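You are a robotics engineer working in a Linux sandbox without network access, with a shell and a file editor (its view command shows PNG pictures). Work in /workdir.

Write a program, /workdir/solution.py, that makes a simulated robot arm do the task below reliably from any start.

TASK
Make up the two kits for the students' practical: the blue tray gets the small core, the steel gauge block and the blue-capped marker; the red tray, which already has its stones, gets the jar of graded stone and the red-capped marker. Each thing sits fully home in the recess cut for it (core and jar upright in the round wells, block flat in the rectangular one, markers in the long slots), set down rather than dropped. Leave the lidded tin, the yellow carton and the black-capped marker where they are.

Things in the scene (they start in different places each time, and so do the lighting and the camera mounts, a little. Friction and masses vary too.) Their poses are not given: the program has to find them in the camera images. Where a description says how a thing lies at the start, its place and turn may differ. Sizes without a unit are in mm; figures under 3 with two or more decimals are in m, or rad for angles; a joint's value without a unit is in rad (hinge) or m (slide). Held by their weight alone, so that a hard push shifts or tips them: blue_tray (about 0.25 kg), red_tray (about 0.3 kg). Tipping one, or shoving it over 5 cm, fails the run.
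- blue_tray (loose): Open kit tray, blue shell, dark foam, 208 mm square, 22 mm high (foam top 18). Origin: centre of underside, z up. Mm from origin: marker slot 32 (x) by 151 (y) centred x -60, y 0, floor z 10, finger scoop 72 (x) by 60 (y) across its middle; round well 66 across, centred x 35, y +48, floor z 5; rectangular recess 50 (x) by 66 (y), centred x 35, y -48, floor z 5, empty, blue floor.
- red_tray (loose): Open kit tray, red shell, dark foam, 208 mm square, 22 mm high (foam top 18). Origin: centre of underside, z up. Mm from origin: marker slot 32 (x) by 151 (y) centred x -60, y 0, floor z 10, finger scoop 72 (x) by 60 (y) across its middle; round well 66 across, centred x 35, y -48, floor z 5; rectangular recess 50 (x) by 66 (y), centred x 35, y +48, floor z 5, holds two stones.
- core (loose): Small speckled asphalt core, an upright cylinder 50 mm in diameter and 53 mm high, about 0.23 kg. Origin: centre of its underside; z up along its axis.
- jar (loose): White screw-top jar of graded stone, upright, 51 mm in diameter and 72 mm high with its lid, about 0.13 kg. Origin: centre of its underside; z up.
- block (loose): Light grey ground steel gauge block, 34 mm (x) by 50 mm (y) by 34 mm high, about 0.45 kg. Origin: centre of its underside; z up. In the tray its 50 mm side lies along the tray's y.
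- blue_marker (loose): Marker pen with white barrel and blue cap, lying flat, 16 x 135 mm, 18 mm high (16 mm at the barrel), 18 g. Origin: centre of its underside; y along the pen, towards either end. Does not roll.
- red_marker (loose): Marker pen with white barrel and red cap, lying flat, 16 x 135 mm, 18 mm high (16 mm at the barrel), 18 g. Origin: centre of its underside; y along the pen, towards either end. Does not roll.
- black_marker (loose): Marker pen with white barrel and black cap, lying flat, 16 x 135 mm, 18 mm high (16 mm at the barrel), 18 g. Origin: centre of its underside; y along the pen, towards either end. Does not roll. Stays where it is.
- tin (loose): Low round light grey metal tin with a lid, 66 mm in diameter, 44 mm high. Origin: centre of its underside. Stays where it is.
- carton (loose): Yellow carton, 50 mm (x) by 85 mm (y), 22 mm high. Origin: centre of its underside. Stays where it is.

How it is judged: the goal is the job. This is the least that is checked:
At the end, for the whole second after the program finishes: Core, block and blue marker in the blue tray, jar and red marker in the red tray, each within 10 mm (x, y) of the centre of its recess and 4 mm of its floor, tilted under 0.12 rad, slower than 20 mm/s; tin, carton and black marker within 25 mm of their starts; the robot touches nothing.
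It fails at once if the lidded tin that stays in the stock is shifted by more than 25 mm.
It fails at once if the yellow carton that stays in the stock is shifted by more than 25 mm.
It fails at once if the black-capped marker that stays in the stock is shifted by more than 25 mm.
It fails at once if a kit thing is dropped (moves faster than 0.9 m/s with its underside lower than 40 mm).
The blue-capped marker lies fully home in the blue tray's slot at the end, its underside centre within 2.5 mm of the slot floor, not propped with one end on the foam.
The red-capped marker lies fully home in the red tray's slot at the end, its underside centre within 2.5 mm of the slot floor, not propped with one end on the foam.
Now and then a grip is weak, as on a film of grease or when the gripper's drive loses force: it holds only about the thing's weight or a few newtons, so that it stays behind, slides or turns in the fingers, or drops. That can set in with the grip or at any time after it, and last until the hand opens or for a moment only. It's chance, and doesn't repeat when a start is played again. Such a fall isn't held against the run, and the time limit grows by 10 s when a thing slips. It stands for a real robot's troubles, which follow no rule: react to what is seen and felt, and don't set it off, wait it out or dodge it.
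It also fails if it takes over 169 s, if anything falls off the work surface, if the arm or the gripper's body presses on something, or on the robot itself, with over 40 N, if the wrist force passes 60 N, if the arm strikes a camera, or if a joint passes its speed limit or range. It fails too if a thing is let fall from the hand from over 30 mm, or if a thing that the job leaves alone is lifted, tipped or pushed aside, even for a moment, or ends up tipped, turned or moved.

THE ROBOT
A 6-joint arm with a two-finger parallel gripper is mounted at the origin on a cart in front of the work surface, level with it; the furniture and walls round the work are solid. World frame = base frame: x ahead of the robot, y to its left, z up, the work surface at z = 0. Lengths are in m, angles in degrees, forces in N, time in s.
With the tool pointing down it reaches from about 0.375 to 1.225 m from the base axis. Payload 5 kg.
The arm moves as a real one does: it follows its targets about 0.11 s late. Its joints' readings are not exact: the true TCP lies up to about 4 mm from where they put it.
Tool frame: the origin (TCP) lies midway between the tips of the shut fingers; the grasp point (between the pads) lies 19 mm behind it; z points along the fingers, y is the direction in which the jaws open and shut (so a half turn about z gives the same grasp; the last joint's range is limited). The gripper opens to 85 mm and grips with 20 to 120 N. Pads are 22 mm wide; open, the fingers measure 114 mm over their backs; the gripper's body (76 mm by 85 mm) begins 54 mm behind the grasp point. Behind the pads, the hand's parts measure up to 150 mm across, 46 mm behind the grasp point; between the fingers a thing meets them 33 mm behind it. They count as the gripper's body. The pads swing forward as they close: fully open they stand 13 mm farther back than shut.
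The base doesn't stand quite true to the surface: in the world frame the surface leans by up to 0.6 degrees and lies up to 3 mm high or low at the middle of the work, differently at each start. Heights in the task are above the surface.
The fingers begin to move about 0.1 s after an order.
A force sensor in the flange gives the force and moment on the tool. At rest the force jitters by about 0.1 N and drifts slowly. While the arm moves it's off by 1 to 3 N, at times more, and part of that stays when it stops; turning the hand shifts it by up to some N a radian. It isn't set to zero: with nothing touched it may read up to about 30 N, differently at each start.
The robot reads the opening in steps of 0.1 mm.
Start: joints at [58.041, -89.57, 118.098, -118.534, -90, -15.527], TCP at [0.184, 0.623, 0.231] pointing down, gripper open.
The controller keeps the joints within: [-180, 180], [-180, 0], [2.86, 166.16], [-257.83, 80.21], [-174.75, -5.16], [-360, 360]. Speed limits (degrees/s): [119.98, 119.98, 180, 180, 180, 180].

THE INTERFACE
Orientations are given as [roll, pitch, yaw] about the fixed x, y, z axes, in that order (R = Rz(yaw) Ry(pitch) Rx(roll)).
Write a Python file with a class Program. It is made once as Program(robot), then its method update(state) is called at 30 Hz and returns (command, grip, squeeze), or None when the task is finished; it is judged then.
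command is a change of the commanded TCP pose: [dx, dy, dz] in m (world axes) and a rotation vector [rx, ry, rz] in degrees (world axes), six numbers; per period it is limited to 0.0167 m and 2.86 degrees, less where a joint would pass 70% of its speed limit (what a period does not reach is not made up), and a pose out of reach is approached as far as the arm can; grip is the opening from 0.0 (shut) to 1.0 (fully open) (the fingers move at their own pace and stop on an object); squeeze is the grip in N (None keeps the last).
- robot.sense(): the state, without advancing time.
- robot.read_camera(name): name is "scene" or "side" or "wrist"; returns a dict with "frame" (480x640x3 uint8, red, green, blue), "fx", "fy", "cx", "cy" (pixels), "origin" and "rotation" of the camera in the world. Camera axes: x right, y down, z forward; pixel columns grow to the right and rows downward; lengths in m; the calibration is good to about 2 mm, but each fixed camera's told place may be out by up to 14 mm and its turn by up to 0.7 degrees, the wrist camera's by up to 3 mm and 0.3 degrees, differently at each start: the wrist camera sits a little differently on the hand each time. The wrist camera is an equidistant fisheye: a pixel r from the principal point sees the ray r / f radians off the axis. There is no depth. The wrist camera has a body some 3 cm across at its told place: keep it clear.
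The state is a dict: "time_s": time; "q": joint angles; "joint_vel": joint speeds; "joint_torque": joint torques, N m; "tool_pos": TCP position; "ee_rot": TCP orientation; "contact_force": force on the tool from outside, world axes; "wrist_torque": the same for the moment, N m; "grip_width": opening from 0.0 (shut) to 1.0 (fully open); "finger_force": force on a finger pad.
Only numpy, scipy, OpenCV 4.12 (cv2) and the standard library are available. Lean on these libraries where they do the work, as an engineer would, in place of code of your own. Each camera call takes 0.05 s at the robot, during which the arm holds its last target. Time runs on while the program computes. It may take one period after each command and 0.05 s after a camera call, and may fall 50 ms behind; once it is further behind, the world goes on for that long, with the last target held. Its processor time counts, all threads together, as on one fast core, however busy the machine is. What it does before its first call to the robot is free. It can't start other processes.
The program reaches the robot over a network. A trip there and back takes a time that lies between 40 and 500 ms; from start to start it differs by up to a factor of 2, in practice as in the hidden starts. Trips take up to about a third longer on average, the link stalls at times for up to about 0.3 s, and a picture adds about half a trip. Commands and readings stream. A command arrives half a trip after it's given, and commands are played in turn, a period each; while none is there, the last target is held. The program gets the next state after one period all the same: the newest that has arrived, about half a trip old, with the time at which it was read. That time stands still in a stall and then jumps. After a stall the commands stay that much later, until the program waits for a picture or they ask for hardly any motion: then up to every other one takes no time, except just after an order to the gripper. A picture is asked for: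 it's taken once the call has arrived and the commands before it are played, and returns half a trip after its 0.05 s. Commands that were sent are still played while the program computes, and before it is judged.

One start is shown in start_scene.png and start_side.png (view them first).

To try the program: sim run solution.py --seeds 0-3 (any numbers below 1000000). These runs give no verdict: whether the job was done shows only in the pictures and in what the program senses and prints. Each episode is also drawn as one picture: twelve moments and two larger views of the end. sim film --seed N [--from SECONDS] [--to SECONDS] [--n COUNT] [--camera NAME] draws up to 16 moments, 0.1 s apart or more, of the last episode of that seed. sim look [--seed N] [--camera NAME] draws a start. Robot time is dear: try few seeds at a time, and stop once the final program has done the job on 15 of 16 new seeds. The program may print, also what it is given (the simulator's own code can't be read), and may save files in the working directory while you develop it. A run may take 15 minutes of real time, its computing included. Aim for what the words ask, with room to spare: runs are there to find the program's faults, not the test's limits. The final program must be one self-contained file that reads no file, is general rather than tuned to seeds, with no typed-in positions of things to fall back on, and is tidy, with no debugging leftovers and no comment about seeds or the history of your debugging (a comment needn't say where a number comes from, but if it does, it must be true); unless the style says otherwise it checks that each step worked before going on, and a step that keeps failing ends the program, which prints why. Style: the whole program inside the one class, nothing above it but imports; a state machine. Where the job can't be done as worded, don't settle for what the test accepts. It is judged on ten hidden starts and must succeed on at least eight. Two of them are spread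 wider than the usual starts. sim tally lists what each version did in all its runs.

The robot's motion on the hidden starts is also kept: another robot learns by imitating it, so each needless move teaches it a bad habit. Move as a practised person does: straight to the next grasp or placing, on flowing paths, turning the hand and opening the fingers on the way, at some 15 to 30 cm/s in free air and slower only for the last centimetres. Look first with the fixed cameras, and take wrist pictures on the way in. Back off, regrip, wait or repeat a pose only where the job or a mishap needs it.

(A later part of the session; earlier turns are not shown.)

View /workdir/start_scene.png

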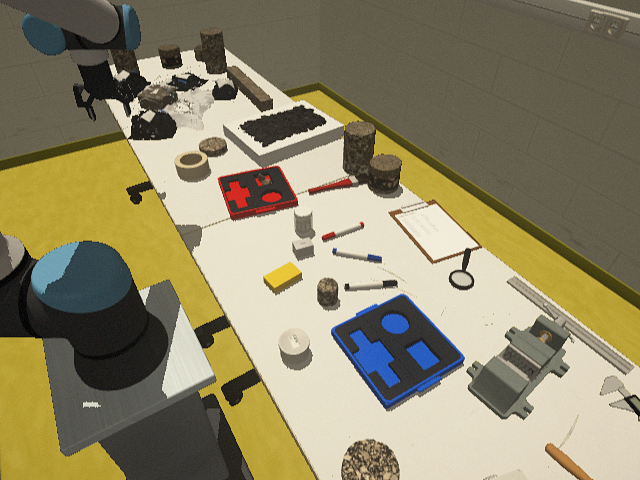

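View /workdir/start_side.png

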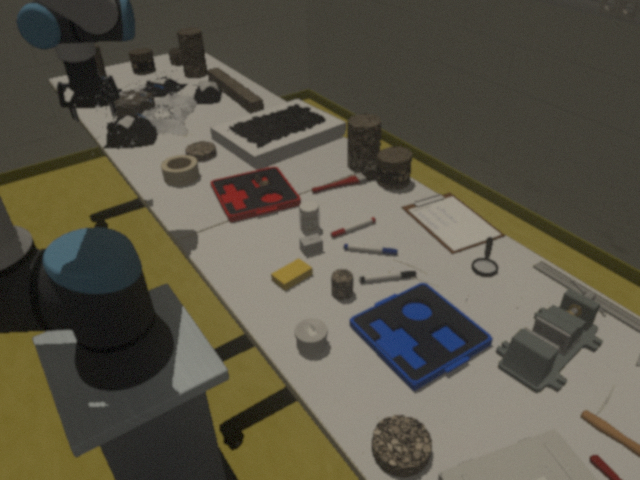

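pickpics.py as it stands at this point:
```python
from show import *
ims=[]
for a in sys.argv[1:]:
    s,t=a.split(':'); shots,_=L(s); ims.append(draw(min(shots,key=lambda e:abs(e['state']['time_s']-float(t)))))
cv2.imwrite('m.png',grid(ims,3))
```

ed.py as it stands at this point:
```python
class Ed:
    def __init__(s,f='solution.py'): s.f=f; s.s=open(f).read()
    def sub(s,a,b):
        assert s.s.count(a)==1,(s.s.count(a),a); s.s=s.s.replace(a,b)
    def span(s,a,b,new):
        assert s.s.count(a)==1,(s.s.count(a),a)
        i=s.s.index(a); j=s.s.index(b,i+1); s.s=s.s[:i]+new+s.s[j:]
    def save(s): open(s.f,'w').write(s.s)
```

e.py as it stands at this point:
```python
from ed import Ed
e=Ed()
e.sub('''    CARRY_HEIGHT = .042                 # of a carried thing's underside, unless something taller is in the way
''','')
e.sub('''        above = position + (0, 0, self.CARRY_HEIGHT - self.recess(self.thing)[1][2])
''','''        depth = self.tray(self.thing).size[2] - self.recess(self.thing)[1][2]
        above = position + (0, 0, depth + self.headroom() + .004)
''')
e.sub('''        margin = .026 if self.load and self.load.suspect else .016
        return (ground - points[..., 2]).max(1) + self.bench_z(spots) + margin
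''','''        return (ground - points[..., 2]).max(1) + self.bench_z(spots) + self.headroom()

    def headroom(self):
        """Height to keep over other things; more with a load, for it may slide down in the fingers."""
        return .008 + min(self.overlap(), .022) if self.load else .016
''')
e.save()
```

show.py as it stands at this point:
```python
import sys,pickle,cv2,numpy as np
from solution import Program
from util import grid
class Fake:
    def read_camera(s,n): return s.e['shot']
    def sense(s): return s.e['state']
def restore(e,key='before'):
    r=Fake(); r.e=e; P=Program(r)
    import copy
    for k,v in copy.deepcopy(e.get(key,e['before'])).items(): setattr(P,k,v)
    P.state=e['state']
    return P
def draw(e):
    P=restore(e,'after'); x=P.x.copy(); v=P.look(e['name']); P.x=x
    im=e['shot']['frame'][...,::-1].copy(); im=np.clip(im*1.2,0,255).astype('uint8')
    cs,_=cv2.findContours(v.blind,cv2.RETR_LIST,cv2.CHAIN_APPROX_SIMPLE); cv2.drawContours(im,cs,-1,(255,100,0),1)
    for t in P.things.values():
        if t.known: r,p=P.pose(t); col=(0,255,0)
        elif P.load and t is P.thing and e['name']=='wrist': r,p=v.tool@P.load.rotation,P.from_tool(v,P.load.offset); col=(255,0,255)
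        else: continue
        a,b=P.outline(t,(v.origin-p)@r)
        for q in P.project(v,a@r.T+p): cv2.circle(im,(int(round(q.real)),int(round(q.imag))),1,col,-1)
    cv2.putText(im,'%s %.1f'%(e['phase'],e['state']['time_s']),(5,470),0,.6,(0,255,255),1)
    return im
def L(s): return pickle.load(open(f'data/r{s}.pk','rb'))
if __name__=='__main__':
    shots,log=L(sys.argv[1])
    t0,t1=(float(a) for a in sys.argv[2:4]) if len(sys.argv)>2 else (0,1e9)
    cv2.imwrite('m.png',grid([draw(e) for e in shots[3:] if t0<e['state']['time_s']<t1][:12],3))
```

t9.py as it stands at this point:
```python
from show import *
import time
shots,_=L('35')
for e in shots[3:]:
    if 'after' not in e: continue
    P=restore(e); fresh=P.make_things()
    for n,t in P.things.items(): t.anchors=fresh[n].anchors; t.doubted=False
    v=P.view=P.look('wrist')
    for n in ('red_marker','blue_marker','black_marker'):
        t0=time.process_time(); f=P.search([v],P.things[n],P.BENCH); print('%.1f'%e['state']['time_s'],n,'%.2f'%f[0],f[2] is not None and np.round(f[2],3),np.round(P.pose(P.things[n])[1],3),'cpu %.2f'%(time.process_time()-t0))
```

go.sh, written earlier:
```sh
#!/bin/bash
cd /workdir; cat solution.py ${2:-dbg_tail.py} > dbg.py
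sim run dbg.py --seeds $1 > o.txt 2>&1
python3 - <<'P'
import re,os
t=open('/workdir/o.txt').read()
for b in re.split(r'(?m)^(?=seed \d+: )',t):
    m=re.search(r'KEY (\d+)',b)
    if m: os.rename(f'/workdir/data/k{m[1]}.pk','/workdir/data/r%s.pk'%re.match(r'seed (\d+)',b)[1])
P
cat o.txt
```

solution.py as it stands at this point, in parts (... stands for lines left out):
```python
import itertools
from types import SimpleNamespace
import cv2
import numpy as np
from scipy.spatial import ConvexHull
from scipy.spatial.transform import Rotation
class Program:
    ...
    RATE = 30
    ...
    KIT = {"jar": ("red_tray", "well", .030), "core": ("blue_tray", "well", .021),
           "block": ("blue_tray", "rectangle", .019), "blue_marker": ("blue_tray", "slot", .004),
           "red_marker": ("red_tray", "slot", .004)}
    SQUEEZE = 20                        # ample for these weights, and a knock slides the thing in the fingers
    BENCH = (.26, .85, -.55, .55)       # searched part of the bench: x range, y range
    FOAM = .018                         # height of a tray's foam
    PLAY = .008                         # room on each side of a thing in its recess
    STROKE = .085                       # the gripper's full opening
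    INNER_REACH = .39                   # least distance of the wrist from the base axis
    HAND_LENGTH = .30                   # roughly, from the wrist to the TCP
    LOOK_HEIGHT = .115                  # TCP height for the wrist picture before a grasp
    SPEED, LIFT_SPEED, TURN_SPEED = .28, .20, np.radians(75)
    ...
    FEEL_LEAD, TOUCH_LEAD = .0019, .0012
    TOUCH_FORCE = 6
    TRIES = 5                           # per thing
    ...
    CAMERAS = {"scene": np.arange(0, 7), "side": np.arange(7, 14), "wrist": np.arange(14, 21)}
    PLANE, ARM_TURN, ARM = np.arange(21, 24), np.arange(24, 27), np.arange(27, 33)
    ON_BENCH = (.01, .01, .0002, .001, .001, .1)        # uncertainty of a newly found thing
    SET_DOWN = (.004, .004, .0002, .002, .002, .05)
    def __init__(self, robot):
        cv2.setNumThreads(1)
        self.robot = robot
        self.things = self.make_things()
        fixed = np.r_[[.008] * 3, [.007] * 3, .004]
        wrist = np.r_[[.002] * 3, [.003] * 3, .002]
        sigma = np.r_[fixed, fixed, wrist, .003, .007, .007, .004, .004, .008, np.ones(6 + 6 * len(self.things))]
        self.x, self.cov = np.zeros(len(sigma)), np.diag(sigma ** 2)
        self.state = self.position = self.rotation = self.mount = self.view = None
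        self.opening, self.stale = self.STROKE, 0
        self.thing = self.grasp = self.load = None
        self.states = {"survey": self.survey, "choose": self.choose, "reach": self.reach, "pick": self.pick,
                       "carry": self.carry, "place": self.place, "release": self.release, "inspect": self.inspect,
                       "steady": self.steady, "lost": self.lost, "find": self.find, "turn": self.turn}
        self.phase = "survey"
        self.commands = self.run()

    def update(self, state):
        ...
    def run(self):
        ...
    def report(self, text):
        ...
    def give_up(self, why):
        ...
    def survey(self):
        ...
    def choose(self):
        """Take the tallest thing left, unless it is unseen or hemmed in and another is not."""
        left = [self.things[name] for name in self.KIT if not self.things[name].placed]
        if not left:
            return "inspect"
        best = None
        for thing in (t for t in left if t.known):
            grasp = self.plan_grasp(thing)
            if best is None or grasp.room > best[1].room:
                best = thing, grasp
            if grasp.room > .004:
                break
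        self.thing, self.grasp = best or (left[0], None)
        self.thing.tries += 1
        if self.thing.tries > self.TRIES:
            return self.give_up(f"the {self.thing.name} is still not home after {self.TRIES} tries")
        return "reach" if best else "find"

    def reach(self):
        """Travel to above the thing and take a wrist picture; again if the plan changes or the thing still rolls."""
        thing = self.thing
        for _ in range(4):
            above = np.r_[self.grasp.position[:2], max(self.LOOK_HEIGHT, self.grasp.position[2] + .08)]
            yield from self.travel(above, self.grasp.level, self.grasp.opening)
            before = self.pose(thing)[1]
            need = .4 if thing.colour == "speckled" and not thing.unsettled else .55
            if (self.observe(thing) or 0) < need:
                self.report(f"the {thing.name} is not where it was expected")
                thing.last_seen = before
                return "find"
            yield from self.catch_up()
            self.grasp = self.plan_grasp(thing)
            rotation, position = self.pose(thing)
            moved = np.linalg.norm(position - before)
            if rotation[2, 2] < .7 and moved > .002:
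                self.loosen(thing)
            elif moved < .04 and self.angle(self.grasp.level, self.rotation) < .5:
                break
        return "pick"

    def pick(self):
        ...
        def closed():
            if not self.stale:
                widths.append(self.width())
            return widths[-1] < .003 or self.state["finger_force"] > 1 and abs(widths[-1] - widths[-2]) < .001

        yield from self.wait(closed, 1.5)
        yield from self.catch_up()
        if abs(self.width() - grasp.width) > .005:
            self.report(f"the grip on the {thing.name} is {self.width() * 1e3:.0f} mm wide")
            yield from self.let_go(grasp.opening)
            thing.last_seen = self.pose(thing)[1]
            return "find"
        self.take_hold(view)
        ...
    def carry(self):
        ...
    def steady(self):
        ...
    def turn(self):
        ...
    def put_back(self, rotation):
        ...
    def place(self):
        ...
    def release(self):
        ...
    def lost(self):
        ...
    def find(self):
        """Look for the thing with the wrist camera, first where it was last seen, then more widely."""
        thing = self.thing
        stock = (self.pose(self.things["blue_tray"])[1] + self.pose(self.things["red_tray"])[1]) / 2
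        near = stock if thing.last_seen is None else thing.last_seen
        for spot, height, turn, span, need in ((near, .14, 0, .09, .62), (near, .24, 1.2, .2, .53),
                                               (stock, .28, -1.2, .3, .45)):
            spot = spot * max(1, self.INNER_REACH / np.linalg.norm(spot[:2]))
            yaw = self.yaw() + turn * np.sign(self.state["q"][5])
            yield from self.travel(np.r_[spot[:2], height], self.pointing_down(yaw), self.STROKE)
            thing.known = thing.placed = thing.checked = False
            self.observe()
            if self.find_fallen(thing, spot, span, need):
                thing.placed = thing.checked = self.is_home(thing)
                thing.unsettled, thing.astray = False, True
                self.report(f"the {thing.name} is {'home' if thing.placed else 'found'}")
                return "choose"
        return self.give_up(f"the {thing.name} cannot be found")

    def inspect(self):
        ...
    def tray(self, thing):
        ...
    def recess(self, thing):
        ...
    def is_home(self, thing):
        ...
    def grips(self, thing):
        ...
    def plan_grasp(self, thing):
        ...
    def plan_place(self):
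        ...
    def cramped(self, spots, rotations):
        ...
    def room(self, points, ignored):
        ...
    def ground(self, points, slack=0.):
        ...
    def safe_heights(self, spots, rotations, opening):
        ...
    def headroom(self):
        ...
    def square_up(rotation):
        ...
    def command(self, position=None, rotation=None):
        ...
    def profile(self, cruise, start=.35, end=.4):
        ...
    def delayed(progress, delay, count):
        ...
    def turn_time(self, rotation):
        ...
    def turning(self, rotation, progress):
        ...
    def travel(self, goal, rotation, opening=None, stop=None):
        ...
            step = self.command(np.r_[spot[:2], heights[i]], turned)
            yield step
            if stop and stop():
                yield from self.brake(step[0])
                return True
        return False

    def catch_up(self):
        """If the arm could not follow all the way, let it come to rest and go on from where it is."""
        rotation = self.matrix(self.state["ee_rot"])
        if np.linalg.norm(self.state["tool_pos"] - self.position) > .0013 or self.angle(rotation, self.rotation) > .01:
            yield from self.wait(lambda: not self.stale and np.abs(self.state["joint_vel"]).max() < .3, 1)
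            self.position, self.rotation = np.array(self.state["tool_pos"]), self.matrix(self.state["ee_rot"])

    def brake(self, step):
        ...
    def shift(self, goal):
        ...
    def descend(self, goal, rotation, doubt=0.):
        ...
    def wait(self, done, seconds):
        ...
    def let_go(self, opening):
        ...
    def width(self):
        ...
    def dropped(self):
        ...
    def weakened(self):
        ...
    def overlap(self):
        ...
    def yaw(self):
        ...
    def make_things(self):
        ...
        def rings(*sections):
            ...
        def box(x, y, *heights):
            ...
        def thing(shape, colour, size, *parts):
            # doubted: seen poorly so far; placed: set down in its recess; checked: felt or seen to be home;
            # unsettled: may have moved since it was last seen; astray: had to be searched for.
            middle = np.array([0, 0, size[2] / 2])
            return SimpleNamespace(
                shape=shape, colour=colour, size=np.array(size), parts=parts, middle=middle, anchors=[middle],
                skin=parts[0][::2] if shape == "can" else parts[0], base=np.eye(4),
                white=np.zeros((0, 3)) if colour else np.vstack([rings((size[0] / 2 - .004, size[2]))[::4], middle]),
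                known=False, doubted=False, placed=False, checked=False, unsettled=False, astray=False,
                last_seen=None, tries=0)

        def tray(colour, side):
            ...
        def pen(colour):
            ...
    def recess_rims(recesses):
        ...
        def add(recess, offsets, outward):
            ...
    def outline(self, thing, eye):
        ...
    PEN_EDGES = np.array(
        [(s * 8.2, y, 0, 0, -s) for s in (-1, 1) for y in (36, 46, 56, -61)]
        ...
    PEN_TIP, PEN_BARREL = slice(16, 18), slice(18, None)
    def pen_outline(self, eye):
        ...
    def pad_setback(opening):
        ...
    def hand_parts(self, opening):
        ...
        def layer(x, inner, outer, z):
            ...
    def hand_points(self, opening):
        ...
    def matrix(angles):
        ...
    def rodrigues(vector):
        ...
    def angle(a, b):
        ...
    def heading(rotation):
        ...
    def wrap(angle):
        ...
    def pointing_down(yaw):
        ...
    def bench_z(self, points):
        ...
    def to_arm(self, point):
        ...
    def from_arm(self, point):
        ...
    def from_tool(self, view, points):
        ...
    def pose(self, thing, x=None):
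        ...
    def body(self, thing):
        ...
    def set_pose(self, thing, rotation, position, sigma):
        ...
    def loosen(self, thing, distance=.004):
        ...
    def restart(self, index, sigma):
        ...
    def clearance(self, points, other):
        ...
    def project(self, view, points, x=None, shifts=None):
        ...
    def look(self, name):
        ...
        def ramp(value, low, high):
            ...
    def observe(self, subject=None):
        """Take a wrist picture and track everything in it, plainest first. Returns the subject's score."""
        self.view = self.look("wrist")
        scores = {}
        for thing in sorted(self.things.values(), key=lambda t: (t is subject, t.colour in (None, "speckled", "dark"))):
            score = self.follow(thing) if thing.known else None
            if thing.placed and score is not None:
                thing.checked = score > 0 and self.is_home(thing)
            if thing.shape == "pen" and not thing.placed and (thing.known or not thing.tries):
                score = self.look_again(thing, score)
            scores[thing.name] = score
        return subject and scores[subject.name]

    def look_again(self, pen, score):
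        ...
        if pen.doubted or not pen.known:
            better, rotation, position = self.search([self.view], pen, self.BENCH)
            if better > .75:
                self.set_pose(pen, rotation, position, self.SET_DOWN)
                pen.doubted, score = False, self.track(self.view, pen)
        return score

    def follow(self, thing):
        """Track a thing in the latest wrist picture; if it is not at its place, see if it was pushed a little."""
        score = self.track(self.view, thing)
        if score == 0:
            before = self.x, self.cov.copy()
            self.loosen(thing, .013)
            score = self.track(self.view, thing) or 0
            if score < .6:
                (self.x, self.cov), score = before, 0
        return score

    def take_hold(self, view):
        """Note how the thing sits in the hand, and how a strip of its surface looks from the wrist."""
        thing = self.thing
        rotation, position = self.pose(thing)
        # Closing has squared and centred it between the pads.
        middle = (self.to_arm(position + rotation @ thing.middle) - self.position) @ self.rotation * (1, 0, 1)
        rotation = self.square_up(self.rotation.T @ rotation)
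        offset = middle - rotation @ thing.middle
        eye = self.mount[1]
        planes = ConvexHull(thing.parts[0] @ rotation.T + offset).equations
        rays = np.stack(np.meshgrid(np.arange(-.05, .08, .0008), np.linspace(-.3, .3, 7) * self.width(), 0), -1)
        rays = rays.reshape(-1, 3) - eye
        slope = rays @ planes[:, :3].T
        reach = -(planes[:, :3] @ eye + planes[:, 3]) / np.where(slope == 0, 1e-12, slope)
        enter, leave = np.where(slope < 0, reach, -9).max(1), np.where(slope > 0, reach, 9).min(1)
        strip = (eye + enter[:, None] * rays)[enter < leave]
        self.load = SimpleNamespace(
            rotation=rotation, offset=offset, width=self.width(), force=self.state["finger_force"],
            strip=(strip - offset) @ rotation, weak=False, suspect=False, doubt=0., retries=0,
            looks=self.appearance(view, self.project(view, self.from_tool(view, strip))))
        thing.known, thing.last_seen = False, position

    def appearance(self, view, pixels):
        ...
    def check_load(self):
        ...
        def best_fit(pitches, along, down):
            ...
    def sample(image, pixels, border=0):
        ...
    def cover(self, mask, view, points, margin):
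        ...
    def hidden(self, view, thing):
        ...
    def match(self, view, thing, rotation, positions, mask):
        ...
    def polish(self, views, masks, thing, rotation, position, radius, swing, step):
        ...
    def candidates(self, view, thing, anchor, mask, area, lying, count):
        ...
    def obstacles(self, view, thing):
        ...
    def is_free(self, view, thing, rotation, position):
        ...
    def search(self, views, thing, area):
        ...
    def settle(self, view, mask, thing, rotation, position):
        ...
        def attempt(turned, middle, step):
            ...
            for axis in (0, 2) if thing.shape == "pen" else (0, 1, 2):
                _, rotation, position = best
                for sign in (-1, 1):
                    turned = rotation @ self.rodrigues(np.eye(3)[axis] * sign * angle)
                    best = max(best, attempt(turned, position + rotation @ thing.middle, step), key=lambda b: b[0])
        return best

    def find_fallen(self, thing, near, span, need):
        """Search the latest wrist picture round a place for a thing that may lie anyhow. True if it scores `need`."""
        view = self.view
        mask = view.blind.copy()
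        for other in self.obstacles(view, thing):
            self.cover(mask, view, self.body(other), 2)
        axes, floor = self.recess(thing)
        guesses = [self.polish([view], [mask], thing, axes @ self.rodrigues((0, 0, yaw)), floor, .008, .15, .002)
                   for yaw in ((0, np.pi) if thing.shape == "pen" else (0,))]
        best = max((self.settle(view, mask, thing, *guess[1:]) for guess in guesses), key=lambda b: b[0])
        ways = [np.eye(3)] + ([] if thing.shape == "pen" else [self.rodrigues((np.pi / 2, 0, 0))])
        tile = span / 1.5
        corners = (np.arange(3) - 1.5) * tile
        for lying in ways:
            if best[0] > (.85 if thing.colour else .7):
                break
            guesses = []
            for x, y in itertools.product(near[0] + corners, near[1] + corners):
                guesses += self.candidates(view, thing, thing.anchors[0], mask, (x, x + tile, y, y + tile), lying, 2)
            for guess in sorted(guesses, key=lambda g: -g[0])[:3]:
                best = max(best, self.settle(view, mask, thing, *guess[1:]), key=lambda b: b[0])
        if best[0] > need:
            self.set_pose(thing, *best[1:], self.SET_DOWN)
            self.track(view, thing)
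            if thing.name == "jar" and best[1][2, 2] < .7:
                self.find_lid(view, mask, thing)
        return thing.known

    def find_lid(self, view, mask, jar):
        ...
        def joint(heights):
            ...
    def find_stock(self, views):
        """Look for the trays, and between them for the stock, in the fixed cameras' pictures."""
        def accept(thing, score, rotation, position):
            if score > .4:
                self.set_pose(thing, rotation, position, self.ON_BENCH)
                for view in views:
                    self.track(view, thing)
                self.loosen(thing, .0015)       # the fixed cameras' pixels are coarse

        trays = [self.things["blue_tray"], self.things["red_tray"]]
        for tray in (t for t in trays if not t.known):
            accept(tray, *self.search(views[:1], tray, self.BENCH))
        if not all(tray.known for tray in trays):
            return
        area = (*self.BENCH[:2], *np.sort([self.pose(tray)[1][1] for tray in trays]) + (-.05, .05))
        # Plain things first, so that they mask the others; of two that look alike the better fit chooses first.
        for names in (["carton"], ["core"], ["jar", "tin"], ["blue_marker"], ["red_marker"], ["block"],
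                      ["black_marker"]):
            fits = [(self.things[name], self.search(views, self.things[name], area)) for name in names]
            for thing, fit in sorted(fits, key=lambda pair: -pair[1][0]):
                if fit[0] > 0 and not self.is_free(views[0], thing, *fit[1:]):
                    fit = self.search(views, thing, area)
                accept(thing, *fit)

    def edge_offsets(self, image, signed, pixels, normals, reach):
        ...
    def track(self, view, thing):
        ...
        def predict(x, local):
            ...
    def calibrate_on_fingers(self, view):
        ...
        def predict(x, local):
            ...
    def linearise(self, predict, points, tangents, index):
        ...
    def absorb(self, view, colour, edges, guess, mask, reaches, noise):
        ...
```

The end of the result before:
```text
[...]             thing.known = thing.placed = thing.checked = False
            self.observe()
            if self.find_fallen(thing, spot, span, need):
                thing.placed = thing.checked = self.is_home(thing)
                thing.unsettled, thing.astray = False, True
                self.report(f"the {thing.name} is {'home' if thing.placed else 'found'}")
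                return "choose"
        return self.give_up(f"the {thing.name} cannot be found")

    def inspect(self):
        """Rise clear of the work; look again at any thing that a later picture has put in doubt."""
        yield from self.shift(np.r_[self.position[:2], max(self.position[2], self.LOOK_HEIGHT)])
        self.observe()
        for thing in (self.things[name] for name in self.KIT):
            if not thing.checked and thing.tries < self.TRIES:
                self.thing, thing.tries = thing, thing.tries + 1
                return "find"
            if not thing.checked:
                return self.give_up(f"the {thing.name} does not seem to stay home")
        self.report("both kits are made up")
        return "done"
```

```bash
cd /workdir && md5sum solution.py && sim run solution.py --seeds 100-103
```

```text
cbfd69b75dd25cb75d2bc06e908a736e  solution.py
seed 100: ran (49.39 s, 1.27 s of it while the program computed)
  peaks (forces smoothed over 0.04 s; joint_speed as a share of its limit): {'wrist_N': 29.04, 'joint_speed': 0.51}
  printed:
       9.7 s  the jar is set down
      17.0 s  the core is set down
      23.4 s  the block is set down
      29.6 s  the blue_marker has shifted in the fingers
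      32.5 s  the blue_marker is set down
      33.7 s  the blue_marker is home
      38.2 s  the grip on the red_marker has weakened
      46.9 s  the red_marker is set down
      48.0 s  both kits are made up
seed 101: ran (40.76 s, 0.79 s of it while the program computed)
  peaks (forces smoothed over 0.04 s; joint_speed as a share of its limit): {'wrist_N': 24.04, 'joint_speed': 0.47}
  printed:
       9.9 s  the jar is set down
      16.5 s  the core is set down
      23.9 s  the block is set down
      30.8 s  the blue_marker is set down
      38.3 s  the red_marker is set down
      39.4 s  both kits are made up
seed 102: ran (45.12 s, 1.19 s of it while the program computed)
  peaks (forces smoothed over 0.04 s; joint_speed as a share of its limit): {'wrist_N': 39.14, 'joint_speed': 0.45}
  printed:
      10.2 s  the jar is set down
      16.0 s  the core has shifted in the fingers
      18.1 s  the core is set down
      19.2 s  the core is home
      24.9 s  the block is set down
      30.5 s  the grip on the blue_marker has weakened
      30.7 s  the blue_marker has shifted in the fingers
      33.7 s  the blue_marker is set down
      34.9 s  the blue_marker is home
      42.6 s  the red_marker is set down
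      43.8 s  both kits are made up
seed 103: ran (42.29 s, 0.87 s of it while the program computed)
  peaks (forces smoothed over 0.04 s; joint_speed as a share of its limit): {'wrist_N': 25.59, 'joint_speed': 0.54}
  printed:
       9.7 s  the jar is set down
      16.4 s  the core is set down
      24.0 s  the block is set down
      31.7 s  the blue_marker is set down
      39.9 s  the red_marker is set down
      41.0 s  both kits are made up
seed 100 drawn, picture: /workdir/pics/film_71_100.png
seed 101 drawn, picture: /workdir/pics/film_71_101.png
seed 102 drawn, picture: /workdir/pics/film_71_102.png
seed 103 drawn, picture: /workdir/pics/film_71_103.png
4 run
```

View /workdir/pics/film_71_100.png

```bash
cd /workdir && python3 -c "
import cv2;print(cv2.imread('pics/film_71_100.png').shape)"; sim run solution.py --seeds 104-107
```

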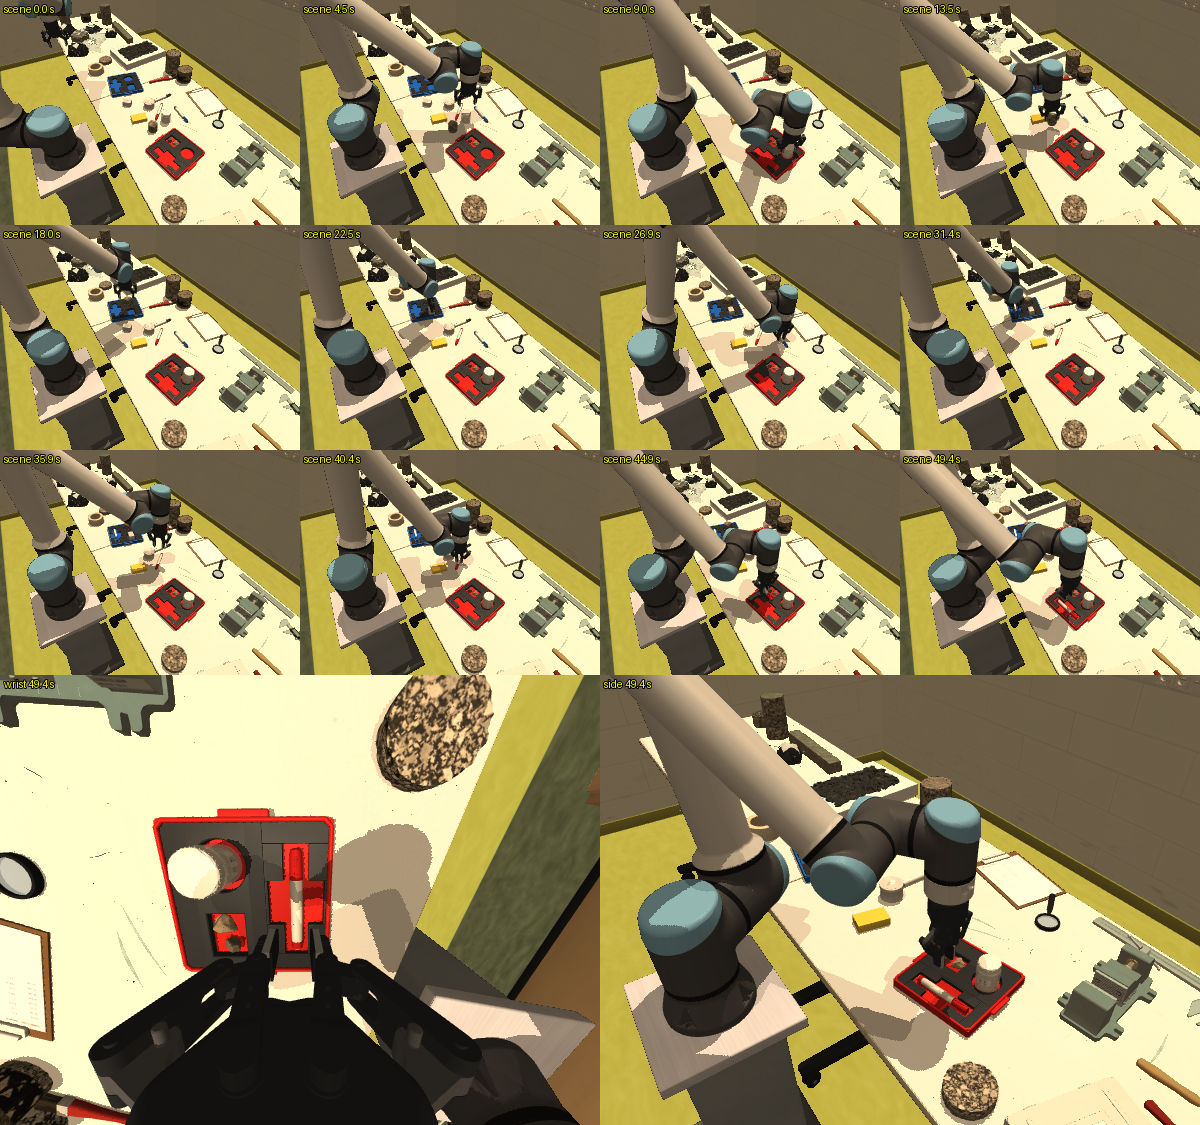

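```text
(1125, 1200, 3)
seed 104: ran (45.76 s, 0.78 s of it while the program computed)
  peaks (forces smoothed over 0.04 s; joint_speed as a share of its limit): {'wrist_N': 23.89, 'joint_speed': 0.38}
  printed:
       9.8 s  the jar is set down
      17.7 s  the core is set down
      21.8 s  the block slipped out of the fingers
      27.3 s  the block is set down
      35.3 s  the blue_marker is set down
      43.2 s  the red_marker is set down
      44.4 s  both kits are made up
seed 105: ran (40.87 s, 0.78 s of it while the program computed)
  peaks (forces smoothed over 0.04 s; joint_speed as a share of its limit): {'wrist_N': 17.68, 'joint_speed': 0.58}
  printed:
       9.8 s  the jar is set down
      17.2 s  the core is set down
      24.4 s  the block is set down
      31.5 s  the blue_marker is set down
      38.4 s  the red_marker is set down
      39.5 s  both kits are made up
seed 106: ran (43.58 s, 1.08 s of it while the program computed)
  peaks (forces smoothed over 0.04 s; joint_speed as a share of its limit): {'wrist_N': 29.15, 'joint_speed': 0.34}
  printed:
       8.3 s  the jar has shifted in the fingers
      10.8 s  the jar is set down
      11.9 s  the jar is home
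      18.9 s  the core is set down
      25.7 s  the block is set down
      32.8 s  the blue_marker is set down
      41.1 s  the red_marker is set down
      42.2 s  both kits are made up
seed 107: ran (50.84 s, 1.07 s of it while the program computed)
  peaks (forces smoothed over 0.04 s; joint_speed as a share of its limit): {'wrist_N': 25.81, 'joint_speed': 0.4}
  printed:
       9.6 s  the jar is set down
      14.0 s  the core slipped out of the fingers
      19.5 s  the core is set down
      28.1 s  the block is set down
      35.1 s  the blue_marker is set down
      39.6 s  the grip on the red_marker has weakened
      48.4 s  the red_marker is set down
      49.5 s  both kits are made up
seed 104 drawn, picture: /workdir/pics/film_75_104.png
seed 105 drawn, picture: /workdir/pics/film_75_105.png
seed 106 drawn, picture: /workdir/pics/film_75_106.png
seed 107 drawn, picture: /workdir/pics/film_75_107.png
4 run
```

```bash
cd /workdir && sim run solution.py --seeds 108-111; sim film --seed 100 --from 33.2 --to 33.3 --n 1 --camera wrist
```

```text
seed 108: ran (39.09 s, 1.05 s of it while the program computed)
  peaks (forces smoothed over 0.04 s; joint_speed as a share of its limit): {'wrist_N': 28.05, 'joint_speed': 0.46}
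  printed:
       8.9 s  the jar is set down
      15.7 s  the core is set down
      22.7 s  the block is set down
      29.3 s  the blue_marker is set down
      36.6 s  the red_marker is set down
      37.7 s  both kits are made up
seed 109: ran (40.57 s, 5.76 s of it while the program computed)
  peaks (forces smoothed over 0.04 s; joint_speed as a share of its limit): {'wrist_N': 23.04, 'joint_speed': 0.44}
  printed:
       8.6 s  the jar is set down
      15.8 s  the core is set down
      18.9 s  the block is not where it was expected
      21.3 s  the block is found
      23.4 s  the block is not where it was expected
      25.8 s  the block is found
      27.6 s  the block is not where it was expected
      30.0 s  the block is found
      31.7 s  the block is not where it was expected
      34.2 s  the block is found
      36.1 s  the block is not where it was expected
      38.5 s  the block is found
      38.5 s  stopping: the block is still not home after 5 tries
seed 110: ran (42.74 s, 0.64 s of it while the program computed)
  peaks (forces smoothed over 0.04 s; joint_speed as a share of its limit): {'wrist_N': 24.41, 'joint_speed': 0.35}
  printed:
      10.2 s  the jar is set down
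      18.0 s  the core is set down
      24.3 s  the block is set down
      31.9 s  the blue_marker is set down
      40.2 s  the red_marker is set down
      41.4 s  both kits are made up
seed 111: ran (42.65 s, 0.88 s of it while the program computed)
  peaks (forces smoothed over 0.04 s; joint_speed as a share of its limit): {'wrist_N': 25.78, 'joint_speed': 0.5}
  printed:
       9.9 s  the jar is set down
      17.6 s  the core is set down
      25.6 s  the block is set down
      32.5 s  the blue_marker is set down
      40.2 s  the red_marker is set down
      41.3 s  both kits are made up
seed 108 drawn, picture: /workdir/pics/film_79_108.png
seed 109 drawn, picture: /workdir/pics/film_79_109.png
seed 110 drawn, picture: /workdir/pics/film_79_110.png
seed 111 drawn, picture: /workdir/pics/film_79_111.png
4 run
picture: /workdir/pics/part_3_100.png
```

```bash
cd /workdir && cp solution.py v11.py; cp pics/film_79_109.png f109.png; ./go.sh 109 | grep -v "load \["; export OMP_NUM_THREADS=1; python3 pickpics.py 109:0.3 109:4 109:11.5 109:18.9 109:19.8 109:23.4
```

View /workdir/m.png

```text
seed 109: ran (36.37 s, 4.53 s of it while the program computed)
  peaks (forces smoothed over 0.04 s; joint_speed as a share of its limit): {'wrist_N': 22.45, 'joint_speed': 0.41}
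  printed:
       4.0 s    see blue_m:0.98/12.4 red_ma:0.97/6.3 jar:0.81/2.7
       7.5 s    see black_:0.99/3.9 red_tr:0.90/5.7
       8.6 s    early 1.0
       8.8 s  the jar is set down
      10.6 s    see carton:0.87/2.7 red_ma:0.99/1.1 tin:0.89/0.5 block:0.00/0.0 block:0.49/31.8 core:0.86/2.4
      14.5 s    see blue_t:0.90/2.0
      15.7 s    early 0.4
      15.9 s  the core is set down
      19.1 s    see red_tr:0.83/0.3 carton:0.86/1.2 black_:0.98/0.9 block:0.00/0.0 block:0.41/24.7
      19.1 s  the block is not where it was expected
      19.7 s    see red_tr:0.79/0.1 carton:0.89/0.4 black_:0.97/0.2
      19.7 s    fallen False up [ 0. -0.  1.] at [ 766. -250.   -0.] cpu 0.54
      21.6 s    see carton:0.90/0.2 blue_m:0.94/0.1 red_ma:0.98/0.1 black_:0.96/0.1
      21.6 s    fallen True up [1.   0.03 0.  ] at [ 845. -463.   25.] cpu 0.75
      21.6 s  the block is found
      23.6 s    see block:0.00/0.0 block:0.41/56.5
      23.6 s  the block is not where it was expected
      24.2 s    see 
      24.2 s    fallen True up [ 1.   -0.06  0.  ] at [ 897. -548.   25.] cpu 0.47
      24.2 s  the block is found
      25.5 s    see block:0.00/0.0 block:0.00/0.0
      25.5 s  the block is not where it was expected
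      26.0 s    see 
      26.0 s    fallen False up [ 1.   -0.06  0.  ] at [ 897. -548.   25.] cpu 0.49
      27.8 s    see 
      27.8 s    fallen True up [ 1.    0.01 -0.  ] at [ 876. -355.   25.] cpu 0.88
      27.8 s  the block is found
      29.8 s    see block:0.40/2.5
      29.8 s  the block is not where it was expected
      30.4 s    see 
      30.4 s    fallen True up [ 1.   -0.03 -0.  ] at [ 901. -459.   25.] cpu 0.71
      30.4 s  the block is found
      31.7 s    see block:0.00/0.0 block:0.00/0.0
      31.7 s  the block is not where it was expected
      32.3 s    see 
      32.3 s    fallen False up [ 1.   -0.03 -0.  ] at [ 901. -459.   25.] cpu 0.64
      34.1 s    see 
      34.1 s    fallen True up [1. 0. 0.] at [ 896. -591.   25.] cpu 0.97
      34.1 s  the block is found
      34.1 s  stopping: the block is still not home after 5 tries
        jar [1.2 0.3 0. ] True
        core [ 0.2  0.1 -0. ] True
        block [ 351.7 -867.    20. ] False
        blue_marker [ 175.  -259.6  -10. ] False
        red_marker [322.5 201.7 -10. ] False
       wrist [-2.3  0.1  0.4  1.3 -2.4 -0.  -0.7] plane [ 4.1  1.4 -8.1  2.8  1.9 -4.6]
    KEY 89780
seed 109 drawn, picture: /workdir/pics/film_80_109.png
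1 run
```

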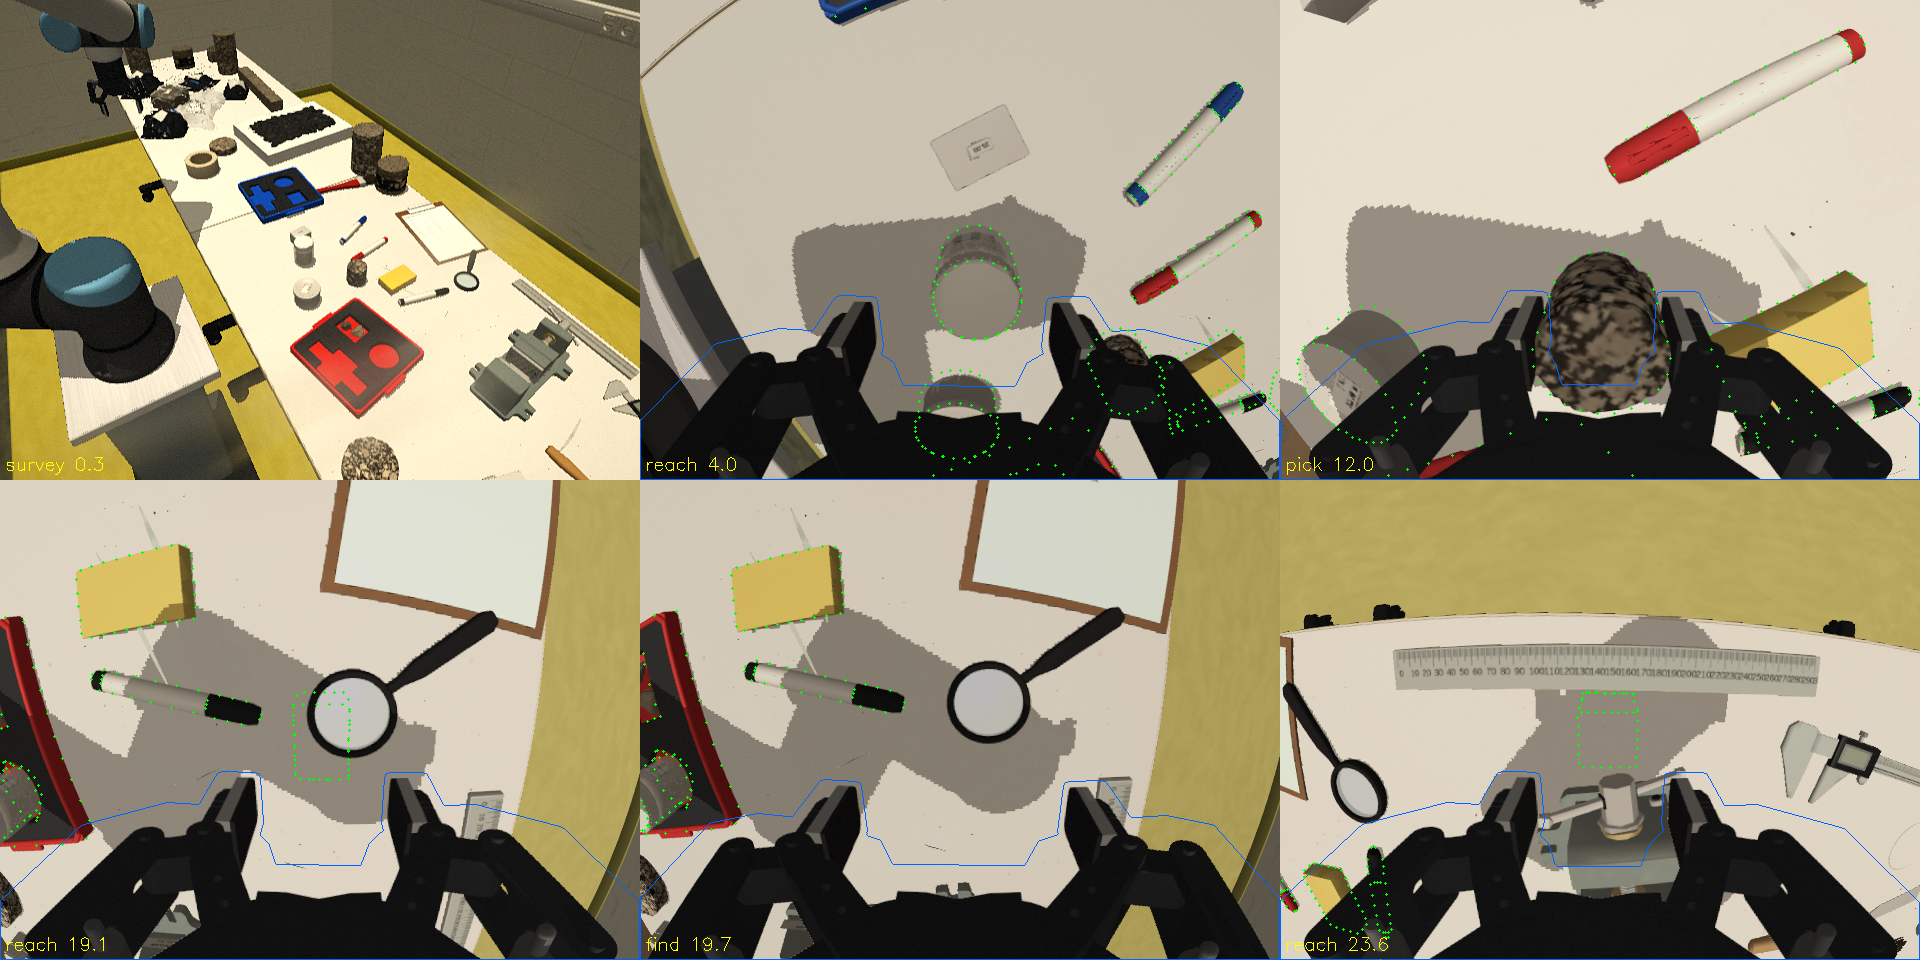

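```bash
cd /workdir && export OMP_NUM_THREADS=1 OPENBLAS_NUM_THREADS=1; cat > e.py <<'E'
from ed import Ed
e=Ed()
e.span('''            if thing.shape == "pen" and not thing.placed''','''    def follow(''','''            if thing.shape != "tray" and not thing.confirmed:
                score = self.confirm(thing, score)
            scores[thing.name] = score
        return subject and scores[subject.name]

    def confirm(self, thing, score):
        """The fixed cameras may have missed or mistaken a thing; while it is in doubt, search round the hand."""
        if score is not None:
            thing.confirmed, thing.doubted = score > .65, score <= .65
        if thing.doubted and not self.load:
            x, y, height = self.view.tcp
            reach = .05 + height
            area = np.r_[np.clip((x - reach, x + reach), *self.stock[:2]), np.clip((y - reach, y + reach), *self.stock[2:])]
            better, rotation, position = self.search([self.view], thing, area)
            if better > .72:
                self.set_pose(thing, rotation, position, self.SET_DOWN)
                thing.confirmed, score = True, self.track(self.view, thing)
        return score

''')
e.sub('''            reach = .05 + height
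            area = np.r_[np.clip((x - reach, x + reach), *self.stock[:2]), np.clip((y - reach, y + reach), *self.stock[2:])]
''','''            span = np.array([-1, 1]) * (.05 + height)
            area = np.r_[np.clip(x + span, *self.stock[:2]), np.clip(y + span, *self.stock[2:])]
''')
e.sub('''            if score > .4:
                self.set_pose(thing, rotation, position, self.ON_BENCH)
''','''            thing.doubted = score < (.7 if thing.colour else .6)
            if score > .4:
                self.set_pose(thing, rotation, position, self.ON_BENCH)
''')
e.sub('''        area = (*self.BENCH[:2], *np.sort(''','''        area = self.stock = (*self.BENCH[:2], *np.sort(''')
e.sub("self.mount = self.view = None","self.mount = self.view = self.stock = None")
e.sub('''            # doubted: seen poorly so far; placed: set down in its recess; checked: felt or seen to be home;
            # unsettled: may have moved since it was last seen; astray: had to be searched for.
''','''            # doubted: seen poorly so far; confirmed: seen well from the wrist, or gripped;
            # placed: set down in its recess; checked: felt or seen to be home there;
            # unsettled: may have moved since it was last seen; astray: had to be searched for.
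''')
e.sub('''known=False, doubted=False, placed=False, checked=False, unsettled=False, astray=False,
                last_seen=None, tries=0)''','''known=False, doubted=False, confirmed=False, placed=False, checked=False, unsettled=False,
                astray=False, last_seen=None, tries=0)''')
e.sub("        thing.known, thing.last_seen = False, position\n","        thing.known, thing.confirmed, thing.last_seen = False, True, position\n")
e.sub('''        return "reach" if best else "find"''','''        return "reach" if best else "seek"''')
e.sub('''                thing.last_seen = before
                return "find"
''','''                return "find" if thing.confirmed else "seek"
''')
e.sub('''            thing.last_seen = self.pose(thing)[1]
            return "find"
''','''            return "find" if thing.confirmed else "seek"
''')
e.sub('''"steady": self.steady, "lost": self.lost, "find": self.find, "turn": self.turn}''','''"seek": self.seek, "steady": self.steady, "lost": self.lost, "find": self.find,
                       "turn": self.turn}''')
e.sub('''    def reach(self):''','''    def seek(self):
        """The fixed cameras missed or mistook the thing: look over the stock with the wrist camera."""
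        thing = self.thing
        thing.known, thing.doubted = False, True
        middle = np.reshape(self.stock, (2, 2)).mean(1)
        for aside, turn in (((0, 0), 0), ((.1, 0), 1.5), ((-.1, 0), 1.5), ((0, .15), 1.5), ((0, -.15), 1.5)):
            yield from self.hover(middle + aside, .2, turn)
            self.observe()
            if thing.known:
                return "choose"
        return self.give_up(f"the {thing.name} is not in the stock")

    def reach(self):''')
e.span('''        stock = (self.pose(''','''            thing.known = thing.placed = thing.checked = False''','''        near = self.pose(thing)[1] if thing.last_seen is None else thing.last_seen
        for height, turn, span in ((.14, 0, .09), (.22, 1.5, .2), (.28, 1.5, .3)):
            yield from self.hover(near[:2], height, turn)
''')
e.sub("self.find_fallen(thing, spot, span, need):","self.find_fallen(thing, near, span):")
e.sub("def find_fallen(self, thing, near, span, need):","def find_fallen(self, thing, near, span):")
e.sub("True if it scores `need`.","True if found.")
e.sub("        if best[0] > need:\n","        if best[0] > .6:\n")
e.sub('''            for x, y in itertools.product(near[0] + corners, near[1] + corners):
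                guesses += self.candidates(view, thing, thing.anchors[0], mask, (x, x + tile, y, y + tile), lying, 2)
''','''            for tile in itertools.product(zip(xs, xs[1:]), zip(ys, ys[1:])):
                guesses += self.candidates(view, thing, thing.anchors[0], mask, np.ravel(tile), lying, 2)
''')
e.sub('''        tile = span / 1.5
        corners = (np.arange(3) - 1.5) * tile
''','''        xs = np.linspace(*np.clip(near[0] + np.array([-span, span]), *self.BENCH[:2]), 4)
        ys = np.linspace(*np.clip(near[1] + np.array([-span, span]), self.stock[2] - .1, self.stock[3] + .1), 4)
''')
e.sub('''    def catch_up(self):''','''    def hover(self, spot, height, turn):
        """Travel to a viewpoint with the fingers open, turning the hand the way that unwinds the wrist."""
        spot = spot * max(1, self.INNER_REACH / np.linalg.norm(spot))
        yaw = self.yaw() + turn * np.sign(self.state["q"][5])
        yield from self.travel(np.r_[spot, height], self.pointing_down(yaw), self.STROKE)

    def catch_up(self):''')
e.save()
E
python3 e.py; cat > t9.py <<'P'
from show import *
import time
R={};T={}
for s in [109]+list(range(12,24))+[32,33,34,36,37,38,39,40,41]:
  shots,_=L(s)
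  for e in shots[3:]:
    if 'after' not in e or e['phase']!='reach' or s==109 and e['state']['time_s']>12: continue
    P=restore(e,'after'); fresh=P.make_things()
    for n,t in P.things.items(): t.anchors=fresh[n].anchors
    P.stock=(*P.BENCH[:2],*np.sort([P.pose(P.things[n])[1][1] for n in ('red_tray','blue_tray')])+(-.05,.05))
    v=P.view=P.look('wrist'); x,y,h=v.tcp; span=np.array([-1,1])*(.05+h)
    area=np.r_[np.clip(x+span,*P.stock[:2]),np.clip(y+span,*P.stock[2:])]
    for n,t in P.things.items():
        if t.shape=='tray' or t.placed: continue
        t0=time.process_time(); f=P.search([v],t,area); T.setdefault(n,[]).append(time.process_time()-t0)
        if f[2] is None: continue
        ok=np.linalg.norm(f[2]-P.pose(t)[1])<.012
        if s==109 and n=='block': print(e['state']['time_s'],f[0],f[2])
        else: R.setdefault((n,bool(ok)),[]).append((round(float(f[0]),2),s))
for k in sorted(R):
    v=sorted(R[k]); print(k,len(v),[a for a,_ in v[::max(1,len(v)//10)]] if k[1] else v[-4:],'cpu %.2f max %.2f'%(np.mean(T[k[0]]),max(T[k[0]])))
P
python3 t9.py
```

```text
4.0167 0.8930034637451172 [0.49449668 0.11280176 0.        ]
10.55 0.3859473204938695 [ 6.06303203e-01 -9.90535061e-02  3.46944695e-18]
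('black_marker', False) 70 [(0.83, 14), (0.83, 16), (0.89, 38), (0.9, 14)] cpu 0.08 max 0.66
('black_marker', True) 39 [0.54, 0.66, 0.86, 0.92, 0.95, 0.96, 0.97, 0.97, 0.98, 0.98, 0.99, 0.99, 0.99] cpu 0.08 max 0.66
('block', False) 26 [(0.53, 14), (0.53, 17), (0.54, 39), (0.56, 12)] cpu 0.17 max 0.24
('block', True) 40 [0.52, 0.65, 0.8, 0.81, 0.84, 0.86, 0.87, 0.88, 0.89, 0.91] cpu 0.17 max 0.24
('blue_marker', False) 12 [(0.36, 17), (0.41, 22), (0.65, 12), (0.66, 38)] cpu 0.03 max 0.12
('blue_marker', True) 60 [0.37, 0.62, 0.81, 0.9, 0.95, 0.96, 0.98, 0.98, 0.99, 0.99] cpu 0.03 max 0.12
('carton', False) 18 [(0.34, 17), (0.37, 39), (0.39, 41), (0.43, 21)] cpu 0.01 max 0.04
('carton', True) 29 [0.29, 0.34, 0.55, 0.72, 0.79, 0.81, 0.85, 0.86, 0.86, 0.87, 0.88, 0.88, 0.91, 0.98, 1.0] cpu 0.01 max 0.04
('core', False) 10 [(0.11, 13), (0.11, 109), (0.12, 15), (0.21, 33)] cpu 0.00 max 0.01
('core', True) 32 [0.26, 0.53, 0.69, 0.74, 0.79, 0.89, 0.91, 0.93, 0.93, 0.96, 0.98] cpu 0.00 max 0.01
('jar', True) 22 [0.72, 0.73, 0.77, 0.79, 0.81, 0.81, 0.82, 0.82, 0.83, 0.83, 0.87] cpu 0.02 max 0.03
('red_marker', False) 14 [(0.5, 13), (0.58, 32), (0.61, 19), (0.76, 20)] cpu 0.03 max 0.10
('red_marker', True) 70 [0.43, 0.62, 0.87, 0.94, 0.96, 0.97, 0.98, 0.98, 0.99, 0.99] cpu 0.03 max 0.10
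('tin', False) 82 [(0.48, 36), (0.48, 39), (0.5, 32), (0.57, 39)] cpu 0.02 max 0.04
('tin', True) 29 [0.25, 0.49, 0.63, 0.75, 0.76, 0.79, 0.82, 0.85, 0.86, 0.88, 0.89, 0.91, 0.92, 0.93, 0.94] cpu 0.02 max 0.04
```

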